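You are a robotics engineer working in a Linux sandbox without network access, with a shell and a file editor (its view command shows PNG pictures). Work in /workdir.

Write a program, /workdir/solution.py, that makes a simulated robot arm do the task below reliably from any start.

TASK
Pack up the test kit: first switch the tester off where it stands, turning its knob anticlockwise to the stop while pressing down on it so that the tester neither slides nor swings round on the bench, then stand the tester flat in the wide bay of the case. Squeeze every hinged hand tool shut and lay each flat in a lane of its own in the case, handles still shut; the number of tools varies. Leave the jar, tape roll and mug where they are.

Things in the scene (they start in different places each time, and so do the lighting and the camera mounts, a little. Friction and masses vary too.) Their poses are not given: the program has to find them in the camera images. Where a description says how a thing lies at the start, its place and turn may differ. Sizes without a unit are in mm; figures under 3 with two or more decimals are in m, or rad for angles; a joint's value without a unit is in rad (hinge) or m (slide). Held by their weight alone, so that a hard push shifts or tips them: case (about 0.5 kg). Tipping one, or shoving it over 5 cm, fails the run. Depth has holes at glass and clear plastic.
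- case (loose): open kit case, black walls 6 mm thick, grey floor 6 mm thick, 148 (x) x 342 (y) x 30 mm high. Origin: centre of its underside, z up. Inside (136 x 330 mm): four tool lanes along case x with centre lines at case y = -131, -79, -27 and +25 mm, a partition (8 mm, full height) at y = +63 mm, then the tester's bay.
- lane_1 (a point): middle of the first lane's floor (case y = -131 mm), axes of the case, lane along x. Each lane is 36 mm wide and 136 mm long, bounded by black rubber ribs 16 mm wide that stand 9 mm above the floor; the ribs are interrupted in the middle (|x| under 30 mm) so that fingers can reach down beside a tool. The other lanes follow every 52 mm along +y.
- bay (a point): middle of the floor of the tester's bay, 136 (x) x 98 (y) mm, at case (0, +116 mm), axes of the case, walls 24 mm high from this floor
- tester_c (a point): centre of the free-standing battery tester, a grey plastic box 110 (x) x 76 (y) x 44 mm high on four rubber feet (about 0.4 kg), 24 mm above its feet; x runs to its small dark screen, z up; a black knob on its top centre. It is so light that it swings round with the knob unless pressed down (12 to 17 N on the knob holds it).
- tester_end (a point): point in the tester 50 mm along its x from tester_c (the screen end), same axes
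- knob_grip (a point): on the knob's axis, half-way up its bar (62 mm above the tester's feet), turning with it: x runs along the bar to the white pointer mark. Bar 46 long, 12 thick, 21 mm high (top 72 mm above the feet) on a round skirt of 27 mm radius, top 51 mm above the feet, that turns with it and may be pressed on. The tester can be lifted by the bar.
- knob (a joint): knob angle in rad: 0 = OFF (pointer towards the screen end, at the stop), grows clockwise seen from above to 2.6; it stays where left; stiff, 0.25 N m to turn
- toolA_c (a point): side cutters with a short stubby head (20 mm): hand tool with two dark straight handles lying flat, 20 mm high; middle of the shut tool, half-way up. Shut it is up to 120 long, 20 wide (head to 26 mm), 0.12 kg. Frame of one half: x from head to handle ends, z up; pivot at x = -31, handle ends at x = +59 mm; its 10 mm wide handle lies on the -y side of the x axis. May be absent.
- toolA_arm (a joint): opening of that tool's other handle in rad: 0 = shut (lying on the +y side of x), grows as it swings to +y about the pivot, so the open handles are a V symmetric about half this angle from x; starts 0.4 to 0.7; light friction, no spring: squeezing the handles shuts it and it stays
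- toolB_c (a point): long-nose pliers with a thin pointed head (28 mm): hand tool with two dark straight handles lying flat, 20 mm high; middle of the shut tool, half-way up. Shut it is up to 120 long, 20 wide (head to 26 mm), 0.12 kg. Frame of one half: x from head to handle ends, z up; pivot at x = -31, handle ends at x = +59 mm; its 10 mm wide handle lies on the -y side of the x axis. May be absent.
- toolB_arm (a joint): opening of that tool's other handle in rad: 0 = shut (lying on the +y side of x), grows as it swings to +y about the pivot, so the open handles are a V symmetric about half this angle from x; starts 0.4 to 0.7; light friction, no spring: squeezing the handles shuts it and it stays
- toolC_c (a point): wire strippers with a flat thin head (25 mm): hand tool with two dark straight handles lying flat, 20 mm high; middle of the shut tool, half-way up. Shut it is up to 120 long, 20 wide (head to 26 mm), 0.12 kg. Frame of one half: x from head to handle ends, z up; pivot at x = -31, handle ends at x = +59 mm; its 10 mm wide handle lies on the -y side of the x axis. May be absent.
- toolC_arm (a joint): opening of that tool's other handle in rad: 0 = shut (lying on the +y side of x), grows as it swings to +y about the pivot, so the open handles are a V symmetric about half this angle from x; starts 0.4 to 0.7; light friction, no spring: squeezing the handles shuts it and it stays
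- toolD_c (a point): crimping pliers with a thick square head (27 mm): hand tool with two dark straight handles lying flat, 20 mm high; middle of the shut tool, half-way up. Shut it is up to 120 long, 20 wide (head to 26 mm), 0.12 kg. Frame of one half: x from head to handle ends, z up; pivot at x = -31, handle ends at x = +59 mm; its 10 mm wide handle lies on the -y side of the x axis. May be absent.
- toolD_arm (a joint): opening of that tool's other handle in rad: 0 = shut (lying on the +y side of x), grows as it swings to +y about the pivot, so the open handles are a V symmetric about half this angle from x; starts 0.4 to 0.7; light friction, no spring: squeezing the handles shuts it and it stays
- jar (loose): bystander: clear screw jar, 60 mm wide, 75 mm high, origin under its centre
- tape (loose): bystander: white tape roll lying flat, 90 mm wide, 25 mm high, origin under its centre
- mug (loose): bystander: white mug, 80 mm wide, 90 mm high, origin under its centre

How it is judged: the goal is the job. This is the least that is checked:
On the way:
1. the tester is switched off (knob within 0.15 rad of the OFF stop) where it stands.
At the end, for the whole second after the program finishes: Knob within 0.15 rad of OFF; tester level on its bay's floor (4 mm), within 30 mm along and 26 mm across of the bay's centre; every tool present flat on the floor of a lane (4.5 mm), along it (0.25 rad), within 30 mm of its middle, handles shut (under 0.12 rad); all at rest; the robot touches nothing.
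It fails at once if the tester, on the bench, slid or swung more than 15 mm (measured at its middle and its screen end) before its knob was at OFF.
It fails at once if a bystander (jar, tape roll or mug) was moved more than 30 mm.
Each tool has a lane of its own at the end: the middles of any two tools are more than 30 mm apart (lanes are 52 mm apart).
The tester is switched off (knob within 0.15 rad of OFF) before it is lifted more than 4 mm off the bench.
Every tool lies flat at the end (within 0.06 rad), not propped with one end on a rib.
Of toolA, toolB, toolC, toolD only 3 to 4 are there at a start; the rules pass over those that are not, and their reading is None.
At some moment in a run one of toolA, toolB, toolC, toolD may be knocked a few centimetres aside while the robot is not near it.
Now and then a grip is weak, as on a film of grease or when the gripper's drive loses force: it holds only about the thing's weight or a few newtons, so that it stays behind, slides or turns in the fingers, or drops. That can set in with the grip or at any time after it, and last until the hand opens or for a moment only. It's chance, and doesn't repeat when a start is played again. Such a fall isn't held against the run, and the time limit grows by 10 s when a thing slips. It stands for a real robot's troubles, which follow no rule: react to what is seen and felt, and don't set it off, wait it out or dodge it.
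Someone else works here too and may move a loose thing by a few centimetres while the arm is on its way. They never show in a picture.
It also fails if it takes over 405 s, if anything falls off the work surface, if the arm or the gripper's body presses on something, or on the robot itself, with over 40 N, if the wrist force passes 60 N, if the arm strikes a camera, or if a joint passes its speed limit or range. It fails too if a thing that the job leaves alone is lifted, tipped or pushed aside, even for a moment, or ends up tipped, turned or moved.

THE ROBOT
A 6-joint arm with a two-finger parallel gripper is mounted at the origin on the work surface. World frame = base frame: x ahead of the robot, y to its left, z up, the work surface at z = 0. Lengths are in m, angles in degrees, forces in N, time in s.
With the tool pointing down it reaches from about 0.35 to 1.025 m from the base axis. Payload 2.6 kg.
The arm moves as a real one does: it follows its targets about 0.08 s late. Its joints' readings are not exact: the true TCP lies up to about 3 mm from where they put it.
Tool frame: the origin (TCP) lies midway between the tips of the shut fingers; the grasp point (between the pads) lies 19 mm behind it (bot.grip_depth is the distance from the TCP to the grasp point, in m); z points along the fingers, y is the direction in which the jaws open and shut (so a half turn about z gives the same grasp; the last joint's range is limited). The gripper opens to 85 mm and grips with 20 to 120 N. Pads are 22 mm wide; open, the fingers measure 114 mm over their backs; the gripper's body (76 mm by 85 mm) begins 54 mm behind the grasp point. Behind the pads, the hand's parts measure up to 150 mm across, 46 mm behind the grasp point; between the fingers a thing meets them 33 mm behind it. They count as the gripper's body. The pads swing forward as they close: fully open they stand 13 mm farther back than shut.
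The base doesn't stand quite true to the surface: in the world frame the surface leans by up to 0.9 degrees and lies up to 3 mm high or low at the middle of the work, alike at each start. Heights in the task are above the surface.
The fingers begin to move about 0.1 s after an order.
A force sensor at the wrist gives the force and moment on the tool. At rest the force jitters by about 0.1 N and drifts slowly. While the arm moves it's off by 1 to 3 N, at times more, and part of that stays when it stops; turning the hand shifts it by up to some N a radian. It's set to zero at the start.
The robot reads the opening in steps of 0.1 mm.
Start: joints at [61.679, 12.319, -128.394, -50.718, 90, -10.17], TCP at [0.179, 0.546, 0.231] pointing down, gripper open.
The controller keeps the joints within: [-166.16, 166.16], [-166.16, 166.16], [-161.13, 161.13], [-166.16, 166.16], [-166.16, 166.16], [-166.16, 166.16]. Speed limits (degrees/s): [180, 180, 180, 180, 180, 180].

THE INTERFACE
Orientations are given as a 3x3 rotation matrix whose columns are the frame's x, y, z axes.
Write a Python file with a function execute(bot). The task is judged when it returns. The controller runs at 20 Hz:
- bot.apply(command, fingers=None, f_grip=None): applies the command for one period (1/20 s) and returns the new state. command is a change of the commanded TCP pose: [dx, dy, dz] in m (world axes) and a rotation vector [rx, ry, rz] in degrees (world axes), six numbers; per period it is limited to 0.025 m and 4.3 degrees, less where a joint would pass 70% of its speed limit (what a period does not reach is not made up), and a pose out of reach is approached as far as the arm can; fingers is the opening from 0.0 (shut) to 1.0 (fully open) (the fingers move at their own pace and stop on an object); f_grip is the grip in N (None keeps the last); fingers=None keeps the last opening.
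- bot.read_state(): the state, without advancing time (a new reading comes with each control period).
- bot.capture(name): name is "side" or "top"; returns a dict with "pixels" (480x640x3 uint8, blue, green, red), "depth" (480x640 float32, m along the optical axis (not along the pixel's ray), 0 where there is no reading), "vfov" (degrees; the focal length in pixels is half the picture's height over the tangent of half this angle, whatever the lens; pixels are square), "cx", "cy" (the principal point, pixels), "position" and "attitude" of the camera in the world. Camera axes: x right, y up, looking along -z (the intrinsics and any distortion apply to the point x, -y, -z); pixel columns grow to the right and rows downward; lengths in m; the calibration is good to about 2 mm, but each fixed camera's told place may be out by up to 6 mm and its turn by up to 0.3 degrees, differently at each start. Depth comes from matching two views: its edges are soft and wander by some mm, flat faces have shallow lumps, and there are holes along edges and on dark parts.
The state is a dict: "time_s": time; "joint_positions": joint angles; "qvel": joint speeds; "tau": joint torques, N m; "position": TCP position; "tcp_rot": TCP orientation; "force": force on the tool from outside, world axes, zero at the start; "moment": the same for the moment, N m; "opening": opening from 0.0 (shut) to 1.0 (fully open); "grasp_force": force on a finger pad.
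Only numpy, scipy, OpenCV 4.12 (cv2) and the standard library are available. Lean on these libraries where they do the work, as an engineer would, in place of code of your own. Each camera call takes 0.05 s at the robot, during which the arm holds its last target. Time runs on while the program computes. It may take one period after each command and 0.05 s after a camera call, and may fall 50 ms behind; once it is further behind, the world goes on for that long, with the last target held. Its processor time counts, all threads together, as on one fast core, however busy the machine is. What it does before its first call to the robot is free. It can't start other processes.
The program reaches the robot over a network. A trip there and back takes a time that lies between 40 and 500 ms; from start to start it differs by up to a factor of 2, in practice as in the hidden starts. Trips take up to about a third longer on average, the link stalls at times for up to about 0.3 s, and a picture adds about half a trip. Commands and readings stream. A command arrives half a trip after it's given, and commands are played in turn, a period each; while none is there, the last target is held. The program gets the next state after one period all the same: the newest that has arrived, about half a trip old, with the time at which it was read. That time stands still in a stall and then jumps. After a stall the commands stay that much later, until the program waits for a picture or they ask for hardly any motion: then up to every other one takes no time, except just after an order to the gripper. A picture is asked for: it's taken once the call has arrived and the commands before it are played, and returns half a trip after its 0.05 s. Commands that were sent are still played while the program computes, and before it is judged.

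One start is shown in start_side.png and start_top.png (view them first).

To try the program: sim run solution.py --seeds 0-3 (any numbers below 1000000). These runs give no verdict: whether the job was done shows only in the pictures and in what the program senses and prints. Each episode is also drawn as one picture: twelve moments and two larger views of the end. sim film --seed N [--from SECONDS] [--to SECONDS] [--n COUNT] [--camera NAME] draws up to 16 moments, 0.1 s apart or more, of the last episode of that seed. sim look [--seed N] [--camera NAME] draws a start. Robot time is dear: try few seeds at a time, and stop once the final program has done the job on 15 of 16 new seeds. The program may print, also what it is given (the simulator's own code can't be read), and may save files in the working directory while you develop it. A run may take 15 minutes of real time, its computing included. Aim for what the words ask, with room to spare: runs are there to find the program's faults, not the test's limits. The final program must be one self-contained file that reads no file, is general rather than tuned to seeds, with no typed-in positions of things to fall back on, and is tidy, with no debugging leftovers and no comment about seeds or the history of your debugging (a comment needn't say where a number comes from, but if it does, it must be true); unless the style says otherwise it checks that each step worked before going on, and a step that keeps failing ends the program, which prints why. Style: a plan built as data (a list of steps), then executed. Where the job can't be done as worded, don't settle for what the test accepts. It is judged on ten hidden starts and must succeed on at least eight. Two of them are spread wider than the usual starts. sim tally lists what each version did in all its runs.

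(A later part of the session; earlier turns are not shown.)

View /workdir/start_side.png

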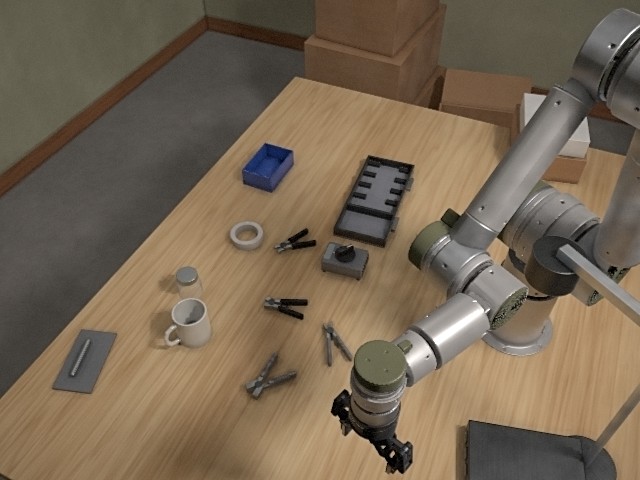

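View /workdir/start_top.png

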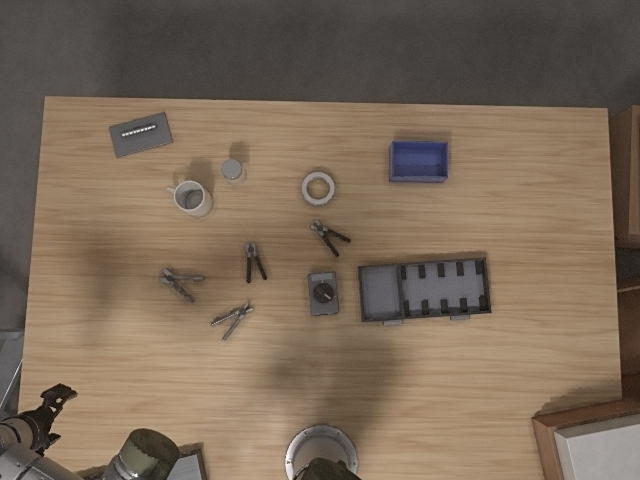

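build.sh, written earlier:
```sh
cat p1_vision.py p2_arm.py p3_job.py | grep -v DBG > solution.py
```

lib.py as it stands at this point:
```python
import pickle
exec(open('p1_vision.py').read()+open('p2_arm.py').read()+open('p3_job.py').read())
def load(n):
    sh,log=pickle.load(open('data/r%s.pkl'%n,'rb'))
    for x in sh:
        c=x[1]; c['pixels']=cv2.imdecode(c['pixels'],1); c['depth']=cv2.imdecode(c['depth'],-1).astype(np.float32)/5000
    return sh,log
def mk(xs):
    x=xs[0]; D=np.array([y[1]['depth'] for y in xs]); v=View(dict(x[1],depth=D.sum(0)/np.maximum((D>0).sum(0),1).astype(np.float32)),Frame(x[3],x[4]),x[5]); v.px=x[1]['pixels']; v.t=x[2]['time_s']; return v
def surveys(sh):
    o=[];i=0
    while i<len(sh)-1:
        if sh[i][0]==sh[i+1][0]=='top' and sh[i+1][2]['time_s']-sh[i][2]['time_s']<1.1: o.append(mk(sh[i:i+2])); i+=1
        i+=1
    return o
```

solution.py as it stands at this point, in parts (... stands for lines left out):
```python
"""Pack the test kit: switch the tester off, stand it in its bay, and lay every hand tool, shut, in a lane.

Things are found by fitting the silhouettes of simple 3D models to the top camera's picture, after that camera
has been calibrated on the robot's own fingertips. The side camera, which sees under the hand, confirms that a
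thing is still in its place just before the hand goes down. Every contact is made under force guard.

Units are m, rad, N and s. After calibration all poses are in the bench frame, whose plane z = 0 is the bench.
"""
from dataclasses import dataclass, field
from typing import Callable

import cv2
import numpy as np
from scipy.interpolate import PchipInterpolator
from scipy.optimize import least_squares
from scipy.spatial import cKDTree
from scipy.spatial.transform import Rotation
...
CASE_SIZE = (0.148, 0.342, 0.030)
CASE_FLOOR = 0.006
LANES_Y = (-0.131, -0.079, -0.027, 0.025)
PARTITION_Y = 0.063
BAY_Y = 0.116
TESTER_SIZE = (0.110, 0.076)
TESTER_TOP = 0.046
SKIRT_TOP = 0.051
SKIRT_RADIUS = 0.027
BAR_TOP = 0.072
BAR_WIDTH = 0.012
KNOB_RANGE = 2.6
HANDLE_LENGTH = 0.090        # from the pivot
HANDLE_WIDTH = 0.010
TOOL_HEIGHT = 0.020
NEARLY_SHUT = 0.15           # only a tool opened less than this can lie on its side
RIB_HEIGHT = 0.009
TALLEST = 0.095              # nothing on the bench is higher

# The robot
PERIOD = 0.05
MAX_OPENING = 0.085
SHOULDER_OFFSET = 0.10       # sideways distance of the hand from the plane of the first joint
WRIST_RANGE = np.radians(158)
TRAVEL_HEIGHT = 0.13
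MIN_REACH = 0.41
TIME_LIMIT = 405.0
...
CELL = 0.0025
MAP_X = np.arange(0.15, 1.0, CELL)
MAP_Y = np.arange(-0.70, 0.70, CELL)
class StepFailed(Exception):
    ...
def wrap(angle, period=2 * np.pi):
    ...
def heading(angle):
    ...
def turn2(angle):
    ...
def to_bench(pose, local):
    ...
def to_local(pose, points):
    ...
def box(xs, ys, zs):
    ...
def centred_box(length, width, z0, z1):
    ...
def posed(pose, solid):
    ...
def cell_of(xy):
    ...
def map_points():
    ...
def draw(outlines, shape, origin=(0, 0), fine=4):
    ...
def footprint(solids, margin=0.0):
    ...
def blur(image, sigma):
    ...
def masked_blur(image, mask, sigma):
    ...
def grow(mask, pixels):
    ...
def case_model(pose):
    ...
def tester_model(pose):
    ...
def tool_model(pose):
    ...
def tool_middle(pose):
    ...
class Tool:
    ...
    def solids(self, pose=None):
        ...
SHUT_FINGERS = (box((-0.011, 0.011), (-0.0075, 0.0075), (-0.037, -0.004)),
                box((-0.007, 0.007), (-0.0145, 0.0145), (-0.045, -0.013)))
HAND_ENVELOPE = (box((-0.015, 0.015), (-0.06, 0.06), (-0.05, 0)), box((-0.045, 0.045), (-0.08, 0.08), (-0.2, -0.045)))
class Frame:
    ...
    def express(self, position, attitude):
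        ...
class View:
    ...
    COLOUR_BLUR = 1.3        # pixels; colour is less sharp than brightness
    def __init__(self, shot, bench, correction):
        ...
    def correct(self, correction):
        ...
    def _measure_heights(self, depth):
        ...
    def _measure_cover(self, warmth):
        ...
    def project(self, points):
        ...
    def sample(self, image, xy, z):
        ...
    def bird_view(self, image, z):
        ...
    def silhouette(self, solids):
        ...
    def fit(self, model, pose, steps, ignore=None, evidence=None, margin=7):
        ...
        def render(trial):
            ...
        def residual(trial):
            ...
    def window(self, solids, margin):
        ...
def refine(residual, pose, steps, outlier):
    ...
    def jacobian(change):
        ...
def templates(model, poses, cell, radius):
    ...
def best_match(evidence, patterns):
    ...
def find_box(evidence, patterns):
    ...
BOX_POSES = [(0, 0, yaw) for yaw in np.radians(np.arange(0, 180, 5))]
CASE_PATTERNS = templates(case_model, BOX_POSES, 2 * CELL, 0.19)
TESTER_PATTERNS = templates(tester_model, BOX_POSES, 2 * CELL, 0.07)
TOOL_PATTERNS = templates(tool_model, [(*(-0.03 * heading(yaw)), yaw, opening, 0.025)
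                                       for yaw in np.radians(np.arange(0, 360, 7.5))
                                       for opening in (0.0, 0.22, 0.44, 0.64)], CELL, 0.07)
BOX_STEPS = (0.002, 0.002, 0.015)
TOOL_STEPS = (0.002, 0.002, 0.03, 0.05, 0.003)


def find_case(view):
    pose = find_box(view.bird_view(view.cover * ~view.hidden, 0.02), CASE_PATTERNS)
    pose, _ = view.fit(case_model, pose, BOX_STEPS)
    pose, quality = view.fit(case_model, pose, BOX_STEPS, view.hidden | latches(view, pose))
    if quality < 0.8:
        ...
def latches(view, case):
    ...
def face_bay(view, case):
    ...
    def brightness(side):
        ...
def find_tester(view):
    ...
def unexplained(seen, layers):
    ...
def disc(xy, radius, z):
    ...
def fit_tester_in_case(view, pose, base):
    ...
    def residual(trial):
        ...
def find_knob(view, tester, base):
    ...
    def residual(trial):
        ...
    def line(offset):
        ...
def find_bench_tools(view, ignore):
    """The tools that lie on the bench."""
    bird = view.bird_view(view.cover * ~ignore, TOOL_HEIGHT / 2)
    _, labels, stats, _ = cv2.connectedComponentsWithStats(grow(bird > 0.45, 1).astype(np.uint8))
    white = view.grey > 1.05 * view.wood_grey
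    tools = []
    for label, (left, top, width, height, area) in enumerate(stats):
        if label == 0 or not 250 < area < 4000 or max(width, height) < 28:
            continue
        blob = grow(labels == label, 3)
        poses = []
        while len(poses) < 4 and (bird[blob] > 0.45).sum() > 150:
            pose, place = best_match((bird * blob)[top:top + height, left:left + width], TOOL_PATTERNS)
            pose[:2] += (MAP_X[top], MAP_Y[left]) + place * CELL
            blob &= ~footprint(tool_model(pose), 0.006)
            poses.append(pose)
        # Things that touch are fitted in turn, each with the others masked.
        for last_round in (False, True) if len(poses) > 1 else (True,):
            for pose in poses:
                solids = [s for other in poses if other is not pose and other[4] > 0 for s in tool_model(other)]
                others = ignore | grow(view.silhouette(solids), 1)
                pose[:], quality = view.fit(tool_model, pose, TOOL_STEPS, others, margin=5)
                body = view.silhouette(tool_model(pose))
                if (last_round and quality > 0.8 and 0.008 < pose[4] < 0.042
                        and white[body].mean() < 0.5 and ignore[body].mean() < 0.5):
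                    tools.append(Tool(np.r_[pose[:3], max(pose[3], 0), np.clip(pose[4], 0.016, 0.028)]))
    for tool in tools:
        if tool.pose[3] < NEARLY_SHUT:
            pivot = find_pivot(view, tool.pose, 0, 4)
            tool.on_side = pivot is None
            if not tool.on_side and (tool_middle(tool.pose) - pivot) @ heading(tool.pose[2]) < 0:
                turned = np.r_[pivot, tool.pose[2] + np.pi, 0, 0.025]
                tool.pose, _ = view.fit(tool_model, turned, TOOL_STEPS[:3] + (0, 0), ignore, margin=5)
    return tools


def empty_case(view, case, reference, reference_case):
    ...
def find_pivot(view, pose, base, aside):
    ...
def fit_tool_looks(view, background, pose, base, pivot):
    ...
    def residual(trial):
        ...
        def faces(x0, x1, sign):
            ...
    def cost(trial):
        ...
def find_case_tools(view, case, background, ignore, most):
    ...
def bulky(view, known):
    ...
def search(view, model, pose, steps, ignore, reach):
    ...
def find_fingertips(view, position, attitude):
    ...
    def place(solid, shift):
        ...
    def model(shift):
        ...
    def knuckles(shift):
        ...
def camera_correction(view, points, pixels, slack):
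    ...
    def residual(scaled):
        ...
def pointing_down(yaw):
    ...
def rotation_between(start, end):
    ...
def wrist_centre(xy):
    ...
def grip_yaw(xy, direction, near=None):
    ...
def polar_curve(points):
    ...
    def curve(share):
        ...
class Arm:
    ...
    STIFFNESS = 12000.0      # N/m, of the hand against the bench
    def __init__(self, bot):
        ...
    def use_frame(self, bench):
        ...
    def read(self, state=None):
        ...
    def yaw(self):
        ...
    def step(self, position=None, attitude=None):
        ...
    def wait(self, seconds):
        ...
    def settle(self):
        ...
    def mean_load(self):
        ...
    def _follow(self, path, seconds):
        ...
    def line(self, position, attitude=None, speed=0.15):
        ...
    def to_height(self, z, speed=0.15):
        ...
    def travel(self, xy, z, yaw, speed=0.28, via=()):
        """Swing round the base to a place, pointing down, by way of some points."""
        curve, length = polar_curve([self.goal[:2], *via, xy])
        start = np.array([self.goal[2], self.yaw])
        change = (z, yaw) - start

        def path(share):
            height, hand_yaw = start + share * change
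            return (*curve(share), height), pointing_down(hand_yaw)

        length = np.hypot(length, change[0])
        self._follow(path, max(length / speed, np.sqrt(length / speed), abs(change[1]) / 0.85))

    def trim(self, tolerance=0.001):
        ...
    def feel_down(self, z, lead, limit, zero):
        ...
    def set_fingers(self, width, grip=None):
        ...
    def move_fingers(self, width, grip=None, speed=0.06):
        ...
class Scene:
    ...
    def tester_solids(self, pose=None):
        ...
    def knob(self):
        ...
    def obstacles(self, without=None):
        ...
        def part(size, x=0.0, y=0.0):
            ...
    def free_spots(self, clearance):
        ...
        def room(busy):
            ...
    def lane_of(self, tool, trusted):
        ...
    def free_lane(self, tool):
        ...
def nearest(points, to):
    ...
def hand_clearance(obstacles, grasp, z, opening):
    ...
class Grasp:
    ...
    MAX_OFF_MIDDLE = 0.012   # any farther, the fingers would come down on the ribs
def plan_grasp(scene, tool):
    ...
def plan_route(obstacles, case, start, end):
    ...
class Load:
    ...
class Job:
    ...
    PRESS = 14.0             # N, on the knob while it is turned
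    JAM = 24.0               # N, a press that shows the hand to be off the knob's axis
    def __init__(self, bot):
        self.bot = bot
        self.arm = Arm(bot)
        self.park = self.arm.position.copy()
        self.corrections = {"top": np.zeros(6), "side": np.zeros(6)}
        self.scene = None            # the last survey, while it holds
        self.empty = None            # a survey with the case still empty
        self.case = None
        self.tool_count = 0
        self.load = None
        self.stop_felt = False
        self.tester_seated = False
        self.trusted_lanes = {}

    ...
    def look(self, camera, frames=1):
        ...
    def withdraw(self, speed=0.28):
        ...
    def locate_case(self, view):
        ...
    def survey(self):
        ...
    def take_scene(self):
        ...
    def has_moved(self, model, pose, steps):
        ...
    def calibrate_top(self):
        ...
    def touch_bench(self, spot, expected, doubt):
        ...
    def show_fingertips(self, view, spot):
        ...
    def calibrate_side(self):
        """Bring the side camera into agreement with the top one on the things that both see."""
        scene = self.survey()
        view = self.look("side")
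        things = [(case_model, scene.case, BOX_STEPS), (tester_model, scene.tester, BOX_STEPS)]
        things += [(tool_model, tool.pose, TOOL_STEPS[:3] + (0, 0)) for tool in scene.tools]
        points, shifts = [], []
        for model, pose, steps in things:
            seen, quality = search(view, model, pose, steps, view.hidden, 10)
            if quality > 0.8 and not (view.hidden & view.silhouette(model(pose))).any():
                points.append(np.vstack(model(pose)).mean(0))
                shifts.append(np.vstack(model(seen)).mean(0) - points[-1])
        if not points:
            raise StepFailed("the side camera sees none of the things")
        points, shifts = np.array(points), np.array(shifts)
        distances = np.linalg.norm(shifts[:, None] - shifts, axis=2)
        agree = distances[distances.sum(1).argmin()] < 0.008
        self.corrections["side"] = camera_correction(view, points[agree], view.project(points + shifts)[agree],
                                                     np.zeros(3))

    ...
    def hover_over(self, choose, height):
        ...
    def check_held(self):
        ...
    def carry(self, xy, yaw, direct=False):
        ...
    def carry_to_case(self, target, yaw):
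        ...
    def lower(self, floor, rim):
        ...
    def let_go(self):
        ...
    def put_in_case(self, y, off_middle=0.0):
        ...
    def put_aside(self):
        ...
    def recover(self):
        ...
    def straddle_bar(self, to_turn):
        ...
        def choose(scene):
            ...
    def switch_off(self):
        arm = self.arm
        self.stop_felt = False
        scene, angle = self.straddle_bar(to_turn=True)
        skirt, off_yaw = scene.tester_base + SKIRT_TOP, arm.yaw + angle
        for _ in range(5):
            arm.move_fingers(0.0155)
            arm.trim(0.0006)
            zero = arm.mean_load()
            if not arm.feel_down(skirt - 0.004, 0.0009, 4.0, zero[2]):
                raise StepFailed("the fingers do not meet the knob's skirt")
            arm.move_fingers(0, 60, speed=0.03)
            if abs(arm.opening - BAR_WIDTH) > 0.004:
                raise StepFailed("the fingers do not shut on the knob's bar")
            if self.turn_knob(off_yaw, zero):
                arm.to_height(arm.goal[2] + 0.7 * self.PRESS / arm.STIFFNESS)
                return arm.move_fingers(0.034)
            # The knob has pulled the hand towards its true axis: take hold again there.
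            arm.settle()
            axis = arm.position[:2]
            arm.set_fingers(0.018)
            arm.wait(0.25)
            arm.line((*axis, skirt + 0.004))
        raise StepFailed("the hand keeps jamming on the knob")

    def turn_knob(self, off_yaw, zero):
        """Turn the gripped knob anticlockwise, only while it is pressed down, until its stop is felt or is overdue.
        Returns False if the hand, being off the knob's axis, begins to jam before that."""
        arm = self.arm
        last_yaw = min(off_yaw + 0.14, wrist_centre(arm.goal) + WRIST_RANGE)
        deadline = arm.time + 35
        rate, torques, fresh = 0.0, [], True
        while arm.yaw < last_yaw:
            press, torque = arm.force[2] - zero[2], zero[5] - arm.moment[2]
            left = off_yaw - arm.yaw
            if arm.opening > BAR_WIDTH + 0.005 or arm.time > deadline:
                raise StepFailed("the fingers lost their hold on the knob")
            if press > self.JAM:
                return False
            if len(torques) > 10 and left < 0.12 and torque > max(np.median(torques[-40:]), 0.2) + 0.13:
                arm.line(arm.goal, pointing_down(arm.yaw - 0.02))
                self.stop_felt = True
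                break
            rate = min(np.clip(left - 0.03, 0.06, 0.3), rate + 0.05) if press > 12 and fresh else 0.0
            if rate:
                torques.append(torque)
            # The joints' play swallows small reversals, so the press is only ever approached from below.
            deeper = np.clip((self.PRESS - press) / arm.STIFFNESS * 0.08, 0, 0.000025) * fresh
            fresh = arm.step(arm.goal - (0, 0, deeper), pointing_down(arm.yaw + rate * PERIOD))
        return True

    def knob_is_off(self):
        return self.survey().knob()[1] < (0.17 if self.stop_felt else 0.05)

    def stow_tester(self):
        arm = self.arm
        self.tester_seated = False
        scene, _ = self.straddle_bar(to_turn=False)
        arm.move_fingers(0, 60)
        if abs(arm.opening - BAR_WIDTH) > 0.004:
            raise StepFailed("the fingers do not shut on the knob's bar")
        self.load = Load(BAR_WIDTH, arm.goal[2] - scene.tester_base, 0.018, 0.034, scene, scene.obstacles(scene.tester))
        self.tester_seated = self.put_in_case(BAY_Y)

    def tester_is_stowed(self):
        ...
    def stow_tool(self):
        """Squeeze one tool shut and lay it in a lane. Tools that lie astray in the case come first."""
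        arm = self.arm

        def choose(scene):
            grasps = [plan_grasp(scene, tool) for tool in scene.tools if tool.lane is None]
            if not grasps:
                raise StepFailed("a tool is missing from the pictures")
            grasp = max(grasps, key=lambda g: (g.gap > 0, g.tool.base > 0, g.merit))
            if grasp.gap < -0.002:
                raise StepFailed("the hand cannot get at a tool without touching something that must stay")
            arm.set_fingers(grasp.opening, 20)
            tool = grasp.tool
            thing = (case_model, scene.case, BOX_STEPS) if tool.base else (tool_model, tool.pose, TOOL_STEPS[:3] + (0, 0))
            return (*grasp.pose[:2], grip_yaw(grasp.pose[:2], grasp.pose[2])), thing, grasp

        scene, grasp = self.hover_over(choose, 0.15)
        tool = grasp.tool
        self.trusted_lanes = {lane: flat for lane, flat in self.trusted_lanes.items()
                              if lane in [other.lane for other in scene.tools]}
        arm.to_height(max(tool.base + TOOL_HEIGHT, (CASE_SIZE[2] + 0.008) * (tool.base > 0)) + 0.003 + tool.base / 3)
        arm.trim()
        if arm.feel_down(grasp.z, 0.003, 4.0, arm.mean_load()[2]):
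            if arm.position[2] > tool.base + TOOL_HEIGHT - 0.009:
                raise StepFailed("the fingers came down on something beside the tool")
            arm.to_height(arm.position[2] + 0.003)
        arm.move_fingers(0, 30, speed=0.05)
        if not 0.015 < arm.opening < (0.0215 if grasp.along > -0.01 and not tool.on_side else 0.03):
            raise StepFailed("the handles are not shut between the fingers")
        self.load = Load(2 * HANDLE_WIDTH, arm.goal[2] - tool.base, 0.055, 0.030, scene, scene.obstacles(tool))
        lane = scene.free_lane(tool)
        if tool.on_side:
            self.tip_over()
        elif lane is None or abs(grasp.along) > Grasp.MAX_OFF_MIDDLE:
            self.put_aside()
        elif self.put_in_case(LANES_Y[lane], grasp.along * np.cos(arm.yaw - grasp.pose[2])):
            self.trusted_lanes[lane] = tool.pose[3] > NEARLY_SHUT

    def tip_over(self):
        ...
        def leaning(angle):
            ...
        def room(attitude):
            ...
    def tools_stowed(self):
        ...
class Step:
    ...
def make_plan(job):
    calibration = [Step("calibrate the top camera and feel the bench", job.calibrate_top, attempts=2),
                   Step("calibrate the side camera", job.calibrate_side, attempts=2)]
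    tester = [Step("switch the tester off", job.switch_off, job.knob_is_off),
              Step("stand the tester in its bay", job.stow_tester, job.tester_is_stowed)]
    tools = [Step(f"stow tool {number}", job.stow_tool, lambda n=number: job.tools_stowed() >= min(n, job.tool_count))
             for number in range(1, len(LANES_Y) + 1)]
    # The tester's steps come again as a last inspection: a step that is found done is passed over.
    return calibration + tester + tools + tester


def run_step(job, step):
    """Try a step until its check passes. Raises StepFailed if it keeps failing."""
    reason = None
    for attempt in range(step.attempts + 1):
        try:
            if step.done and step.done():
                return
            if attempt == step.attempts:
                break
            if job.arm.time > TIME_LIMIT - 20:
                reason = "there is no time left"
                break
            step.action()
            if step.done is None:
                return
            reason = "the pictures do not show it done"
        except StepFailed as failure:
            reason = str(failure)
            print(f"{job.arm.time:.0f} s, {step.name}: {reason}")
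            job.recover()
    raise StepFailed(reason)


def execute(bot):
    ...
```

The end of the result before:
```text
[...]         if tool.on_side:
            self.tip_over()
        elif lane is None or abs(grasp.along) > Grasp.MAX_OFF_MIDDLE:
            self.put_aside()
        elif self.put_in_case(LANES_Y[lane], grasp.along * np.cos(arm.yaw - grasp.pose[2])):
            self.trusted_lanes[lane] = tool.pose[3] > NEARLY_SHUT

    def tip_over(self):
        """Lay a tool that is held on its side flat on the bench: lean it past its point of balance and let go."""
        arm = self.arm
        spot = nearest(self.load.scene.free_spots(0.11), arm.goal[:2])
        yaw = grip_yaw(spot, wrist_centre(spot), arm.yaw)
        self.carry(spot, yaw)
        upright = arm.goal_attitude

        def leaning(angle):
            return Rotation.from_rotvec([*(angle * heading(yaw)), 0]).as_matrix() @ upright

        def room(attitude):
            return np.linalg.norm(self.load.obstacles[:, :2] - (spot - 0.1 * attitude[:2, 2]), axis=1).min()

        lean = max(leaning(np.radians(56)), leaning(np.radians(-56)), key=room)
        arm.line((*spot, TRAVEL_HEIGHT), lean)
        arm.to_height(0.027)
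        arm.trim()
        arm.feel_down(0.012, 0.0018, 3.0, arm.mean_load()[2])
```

```bash
cd /workdir; python3 - <<'E'
def rep(a,b):
    global s
    assert a in s,a
    s=s.replace(a,b)
s=open('p1_vision.py').read()
rep("Every contact is made under force guard.","The hand is lowered into contact under a force\nguard. The job is a list of steps (make_plan), each tried until its check passes.")
rep("# nothing on the bench is higher","# the mug, with a margin")
rep("# only a tool opened less than this can lie on its side","# a tool that looks more open than this cannot be lying on its side")
rep("TOOL_STEPS = (0.002, 0.002, 0.03, 0.05, 0.003)","TOOL_STEPS = (0.002, 0.002, 0.03, 0.05, 0.003)\nRIGID_TOOL_STEPS = (0.002, 0.002, 0.03, 0, 0)")
s=s.replace("TOOL_STEPS[:3] + (0, 0)","RIGID_TOOL_STEPS")
open('p1_vision.py','w').write(s)
s=open('p2_arm.py').read()
rep('''        curve, length = polar_curve([self.goal[:2], *via, xy])
''','''        if self.goal_attitude[2, 2] > -0.999:
            self.line(self.goal, pointing_down(self.yaw))
        curve, length = polar_curve([self.goal[:2], *via, xy])
''')
open('p2_arm.py','w').write(s)
s=open('p3_job.py').read()
s=s.replace("TOOL_STEPS[:3] + (0, 0)","RIGID_TOOL_STEPS")
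rep("            if len(torques) > 10 and left < 0.12 and torque > max(np.median(torques[-40:]), 0.2) + 0.13:","""            if len(torques) > 30:
                self.knob_torque = max(np.median(torques[10:][-40:]), 0.2)
            if torques and left < 0.06 and torque > self.knob_torque + 0.13:""")
rep("        self.stop_felt = False\n        self.tester_seated","        self.knob_torque = 0.3       # what it takes to turn the knob, until that has been felt\n        self.stop_felt = False\n        self.tester_seated")
rep("        return self.survey().knob()[1] < (0.17 if self.stop_felt else 0.05)",'''        """The stop was felt, and the pointer, which the camera reads only roughly, agrees."""
        return self.stop_felt and self.survey().knob()[1] < 0.17''')
rep("                return arm.move_fingers(0.034)","                arm.move_fingers(0.034)\n                return")
rep("Load(BAR_WIDTH, arm.goal[2] - scene.tester_base, 0.018, 0.034, scene, scene.obstacles(scene.tester))","Load(width=BAR_WIDTH, drop=arm.goal[2] - scene.tester_base, sag=0.018, release=0.034,\n                         scene=scene, obstacles=scene.obstacles(without=scene.tester))")
rep("Load(2 * HANDLE_WIDTH, arm.goal[2] - tool.base, 0.055, 0.030, scene, scene.obstacles(tool))","Load(width=2 * HANDLE_WIDTH, drop=arm.goal[2] - tool.base, sag=0.055, release=0.030,\n                         scene=scene, obstacles=scene.obstacles(without=tool))")
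rep("        arm.to_height(max(tool.base + TOOL_HEIGHT, (CASE_SIZE[2] + 0.008) * (tool.base > 0)) + 0.003 + tool.base / 3)","        # A tool in the case may lie tilted, so the guard begins higher there.\n        arm.to_height(tool.base + TOOL_HEIGHT + (0.014 if tool.base else 0.003))")
rep('''    # The tester's steps come again as a last inspection: a step that is found done is passed over.
    return calibration + tester + tools + tester''','''    inspection = tester + tools[-1:]     # a step that is found done is passed over
    return calibration + tester + tools + inspection''')
rep('reason = "the pictures do not show it done"','reason = "its check does not pass"')
open('p3_job.py','w').write(s)
E
sh build.sh; awk 'length>120{print FILENAME":"NR": "length}' solution.py
cat > jam.py <<'E'
_c = Job.carry_to_case; _h = Job.has_moved; ST = {'n': 0, 'h': 0}
def c2(s, target, yaw):
    d = OFFS.get(ST['n'], (0, 0)); ST['n'] += 1
    if d != (0, 0): print('FAULT offset', d, s.arm.time)
    _c(s, np.add(target, d), yaw)
def h2(s, *a):
    ST['h'] += 1
    if ST['h'] in FAKE: print('FAULT moved', s.arm.time); return True
    return _h(s, *a)
Job.carry_to_case = c2; Job.has_moved = h2
E
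mk(){ cat p1_vision.py p2_arm.py p3_job.py rec.py hook.py jam.py > $1.py; echo "HOOK = Hook($2); OFFS=$3; FAKE=$4" >> $1.py; }
rm f?.log
mk fA "{}" "{1:(.02,0)}" "(1,5)"
mk fB "{'knob':1}" "{2:(0,.015)}" "()"
mk fC "{}" "{0:(0,.022)}" "(3,)"
set -- 20 24 25; for f in fA fB fC; do sim run $f.py --seeds $1 > $f.log 2>&1 & shift; done; wait; cat f?.log | grep -v "DBG cam\|pivot" | cut -c1-230
```

```text
seed 20: ran (289.27 s, 8.09 s of it while the program computed)
  peaks (forces smoothed over 0.04 s; joint_speed as a share of its limit): {'wrist_N': 33.16, 'joint_speed': 0.46}; upsets: ['tester was moved 26 mm at 2.5 s']
  printed:
    DBG survey 0.7 [ 0.596 -0.233  0.006] [0.4278 0.2286 2.9759] 0.0 bench 3 [] side 0
    DBG survey 36.4 [ 0.597 -0.23   0.003] [0.4081 0.2482 2.9715] 0.0 bench 3 [] side 0
    DBG knob 1.475
    FAULT moved 42.2
    DBG survey 44.8 [ 0.597 -0.23   0.003] [0.4082 0.2482 2.9696] 0.0 bench 3 [] side 0
    DBG skirt 57.5 [0.4082 0.2477 0.0512] [-6.8 -2.9 13.7] 1.47
    DBG skirt 65.3 [0.4073 0.2477 0.0512] [-7.  -2.5 15.2] 0.96
    DBG skirt 72.8 [0.4066 0.2472 0.0512] [-5.7 -2.5 14.8] 0.53
    DBG skirt 80.9 [0.4061 0.2463 0.0512] [-5.9 -2.7 13.8] 0.1
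    DBG stop 83.4 -0.05 0.416 F [13.9 14.1 15.  15.8 16.1] 8.8 0.25
    DBG survey 87.4 [ 0.597 -0.23   0.003] [0.4089 0.2486 2.984 ] 0.0 bench 3 [] side 0
    DBG knob 0.046
    DBG down 107.4 True -0.0001 0.0105
    DBG survey 113.4 [ 0.597 -0.231  0.002] [ 0.596  -0.1133 -0.0113] 0.006 bench 3 [] side 0
    DBG grasp 116.7 [0.456 0.11  3.308 0.429 0.025] 0.056 0.0 0.009 inf
    FAULT offset (0.02, 0) 123.4417
    FAULT moved 128.3917
    DBG early 0.023
    DBG down 166.2 True 0.013 0.0188
    DBG survey 173.2 [ 0.597 -0.231  0.008] [ 0.596  -0.1134 -0.011 ] 0.006 bench 2 [(None, [19.0, -131.0], 2.96, 0.11, 0.017)] side 0
    DBG grasp 178.5 [ 0.647 -0.367  9.247  0.111  0.029] 0.037 0.005 0.0023 0.114
    DBG early 0.01
    DBG down 213.9 False -0.0002 0.0189
    DBG survey 221.0 [ 0.597 -0.229 -0.   ] [ 0.596  -0.1125  0.0088] 0.006 bench 2 [(0, [1.0, -3.0], -3.12, 0.02, 0.006)] side 0
    DBG grasp 224.3 [0.586 0.15  4.134 0.403 0.022] 0.056 0.0 0.009 inf
    DBG down 246.6 True 0.0008 0.0188
    DBG survey 253.4 [ 0.597 -0.229  0.002] [ 0.5962 -0.1124  0.004 ] 0.006 bench 1 [(1, [-0.0, 1.0], 3.13, 0.0, 0.006), (0, [1.0, -3.0], -3.12, 0.01, 0.006)] side 0
    DBG grasp 256.8 [0.571 0.287 0.528 0.644 0.021] 0.067 0.0 0.009 0.08
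    DBG down 280.0 True 0.0008 0.0188
    DBG survey 286.6 [ 0.597 -0.229  0.001] [ 0.596  -0.1125  0.0049] 0.006 bench 0 [(1, [-0.0, 1.0], 3.12, 0.0, 0.006), (0, [1.0, -3.0], 3.13, 0.01, 0.006), (2, [-0.0, -2.0], 0.0, 0.01, 0.006)] side 0
    DBG knob 0.031
    Packed the tester and 3 tools in 287 s
    saved data/r7509.pkl
seed 20 drawn, picture: /workdir/pics/film_34_20.png
1 run
seed 24: ran (304.67 s, 9.62 s of it while the program computed)
  peaks (forces smoothed over 0.04 s; joint_speed as a share of its limit): {'wrist_N': 23.47, 'joint_speed': 0.53}; upsets: ['toolB knocked at 29.8 s', 'tester was moved 35 mm at 35.1 s']
  printed:
    DBG survey 0.6 [ 0.457 -0.198  0.005] [0.3895 0.1729 1.8074] 0.0 bench 3 [] side 0
    DBG survey 38.2 [ 0.461 -0.207  0.003] [0.3628 0.1504 1.8017] 0.0 bench 3 [] side 0
    DBG knob 2.328
    DBG skirt 55.1 [0.363  0.1506 0.0515] [1.3 3.7 8.2] 2.33
    FAULT knob 57.9167
    58 s, switch the tester off: the fingers lost their hold on the knob
    DBG survey 62.3 [ 0.461 -0.207  0.003] [0.3623 0.1494 1.7922] 0.0 bench 3 [] side 0
    DBG knob 1.901
    DBG skirt 77.0 [0.3631 0.1501 0.0511] [-7.3  1.5 15.4] 1.9
    DBG stop 86.3 -0.045 0.396 F [ 9.6 15.  16.  17.1 17.4] 11.8 0.18
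    DBG survey 90.5 [ 0.461 -0.207  0.002] [0.3625 0.1494 1.7998] 0.0 bench 3 [] side 0
    DBG knob -0.058
    DBG down 114.9 True -0.0005 0.0105
    DBG survey 120.7 [ 0.461 -0.207  0.003] [ 0.4625 -0.0863  0.0033] 0.006 bench 3 [] side 0
    DBG grasp 123.8 [0.523 0.291 3.076 0.374 0.02 ] 0.055 0.0 0.009 inf
    DBG down 146.0 True 0.001 0.0188
    DBG survey 152.8 [ 0.461 -0.207  0.003] [ 0.4625 -0.0863  0.0031] 0.006 bench 2 [(0, [1.0, 1.0], 3.12, 0.02, 0.006)] side 0
    DBG grasp 156.5 [0.596 0.068 3.796 0.594 0.019] 0.065 0.0 0.009 inf
    FAULT offset (0, 0.015) 163.5
    DBG early 0.0097
    DBG down 175.1 True 0.0097 0.0187
    DBG survey 181.5 [ 0.462 -0.208  0.005] [ 0.4626 -0.0885 -0.0077] 0.006 bench 1 [(None, [-2.0, -87.0], 3.12, 0.0, 0.006), (0, [2.0, 2.0], 3.14, 0.02, 0.006)] side 1
    DBG grasp 186.4 [ 0.494 -0.296  3.125  0.     0.021] 0.028 0.0 0.0039 inf
    DBG tip [ 0.6504 -0.3704  0.013 ] [-53.  57. -99. -44. 143. -26.]
    DBG survey 212.7 [ 0.462 -0.208  0.005] [ 0.4626 -0.088   0.0014] 0.006 bench 2 [(0, [2.0, 1.0], 3.13, 0.02, 0.006)] side 0
    DBG grasp 218.2 [ 0.674 -0.397  8.747  0.     0.025] 0.038 0.0 0.009 0.079
    DBG down 238.0 True 0.0003 0.0188
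    DBG survey 244.5 [ 0.462 -0.208  0.005] [ 0.4626 -0.088   0.0051] 0.006 bench 1 [(0, [2.0, 1.0], 3.13, 0.02, 0.006), (1, [-0.0, -0.0], -3.09, 0.0, 0.006)] side 0
    DBG grasp 247.2 [0.567 0.383 0.739 0.513 0.02 ] 0.048 -0.03 0.003 0.017
    DBG down 265.4 True 0.0005 0.0193
    DBG survey 270.0 [ 0.462 -0.208  0.005] [ 0.4626 -0.0868  0.0035] 0.006 bench 1 [(0, [2.0, 1.0], 3.12, 0.02, 0.006), (1, [-0.0, -0.0], -3.1, 0.0, 0.006)] side 0
    DBG grasp 272.8 [0.548 0.286 0.736 0.133 0.018] 0.044 0.0 0.009 0.033
    DBG down 295.6 True 0.0008 0.0188
    DBG survey 301.8 [ 0.461 -0.208  0.005] [ 0.4626 -0.088   0.003 ] 0.006 bench 0 [(2, [4.0, -1.0], -0.05, 0.0, 0.006), (0, [2.0, 1.0], 3.13, 0.02, 0.006), (1, [-0.0, 0.0], -3.09, 0.0, 0.006)] side 0
    DBG knob -0.057
    Packed the tester and 3 tools in 302 s
    saved data/r2163.pkl
seed 24 drawn, picture: /workdir/pics/film_36_24.png
1 run
seed 25: ran (308.24 s, 8.51 s of it while the program computed)
  peaks (forces smoothed over 0.04 s; joint_speed as a share of its limit): {'wrist_N': 27.27, 'joint_speed': 0.62}
  printed:
    DBG survey 0.9 [ 0.504 -0.277 -0.027] [0.5258 0.3055 2.2611] 0.0 bench 4 [] side 0
    DBG survey 40.6 [ 0.508 -0.281 -0.031] [0.5327 0.3063 2.2725] 0.0 bench 4 [] side 0
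    DBG knob 1.263
    DBG skirt 57.7 [0.5328 0.3066 0.0514] [ 1.1 -2.9  8.5] 1.26
    DBG stop 67.9 -0.034 0.38 F [ 7.  14.3 17.2 18.4 18.7] 7.9 0.24
    DBG survey 72.5 [ 0.508 -0.281 -0.031] [0.5325 0.3058 2.2695] 0.0 bench 4 [] side 0
    DBG knob -0.005
    FAULT offset (0, 0.022) 84.7833
    FAULT moved 88.6333
    DBG early 0.023
    DBG down 105.3 True 0.0226 0.0105
    105 s, stand the tester in its bay: it does not go down into the case
    DBG down 113.7 True -0.0001 0.0105
    DBG survey 120.1 [ 0.508 -0.281 -0.033] [ 0.657  -0.0675 -0.0327] 0.0 bench 4 [] side 0
    DBG side 124.5 0.0047 0.9 [-0.0038  0.0025  0.023 ]
    DBG side 134.0 0.0065 0.95 [-0.0058 -0.0013 -0.0263]
    DBG down 147.0 True -0.0003 0.0105
    DBG survey 153.5 [ 0.508 -0.281 -0.038] [ 0.5146 -0.1636  3.0762] 0.006 bench 4 [] side 0
    DBG grasp 156.3 [0.382 0.316 4.615 0.551 0.017] 0.064 0.0 0.009 inf
    DBG down 183.2 True -0.0009 0.0188
    DBG survey 190.7 [ 0.508 -0.281 -0.038] [ 0.5145 -0.1636  3.0765] 0.006 bench 3 [(0, [1.0, 3.0], 3.11, 0.04, 0.006)] side 0
    DBG grasp 196.0 [0.525 0.055 4.864 0.491 0.024] 0.059 0.0 0.009 inf
    DBG down 222.9 True -0.0014 0.0189
    DBG survey 230.2 [ 0.508 -0.281 -0.036] [ 0.5146 -0.1636  3.0765] 0.006 bench 2 [(1, [5.0, 0.0], -0.03, 0.02, 0.006), (0, [0.0, 3.0], 3.11, 0.04, 0.006)] side 0
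    DBG grasp 233.7 [0.568 0.123 0.62  0.448 0.019] 0.059 0.0 0.009 inf
    DBG down 261.9 True -0.0001 0.0188
    DBG survey 268.9 [ 0.508 -0.281 -0.038] [ 0.5148 -0.1634 -0.0202] 0.006 bench 1 [(1, [5.0, 0.0], -0.02, 0.01, 0.006), (0, [1.0, 3.0], 3.11, 0.05, 0.006), (2, [5.0, 2.0], -0.0, 0.0, 0.006)] side 0
    DBG grasp 272.8 [0.692 0.073 3.593 0.384 0.019] 0.056 0.0 0.009 0.054
    DBG down 298.6 True 0.0001 0.0188
    DBG survey 305.3 [ 0.508 -0.281 -0.039] [ 0.5148 -0.1633 -0.0216] 0.006 bench 0 [(1, [5.0, 0.0], -0.03, 0.02, 0.006), (0, [1.0, 3.0], 3.11, 0.05, 0.006), (2, [6.0, 1.0], -0.02, 0.0, 0.006), (3, [3.0, 1.0], -3.13, 0.01, 0.006)]
    DBG knob 0.004
    Packed the tester and 4 tools in 305 s
    saved data/r9499.pkl
seed 25 drawn, picture: /workdir/pics/film_35_25.png
1 run
```

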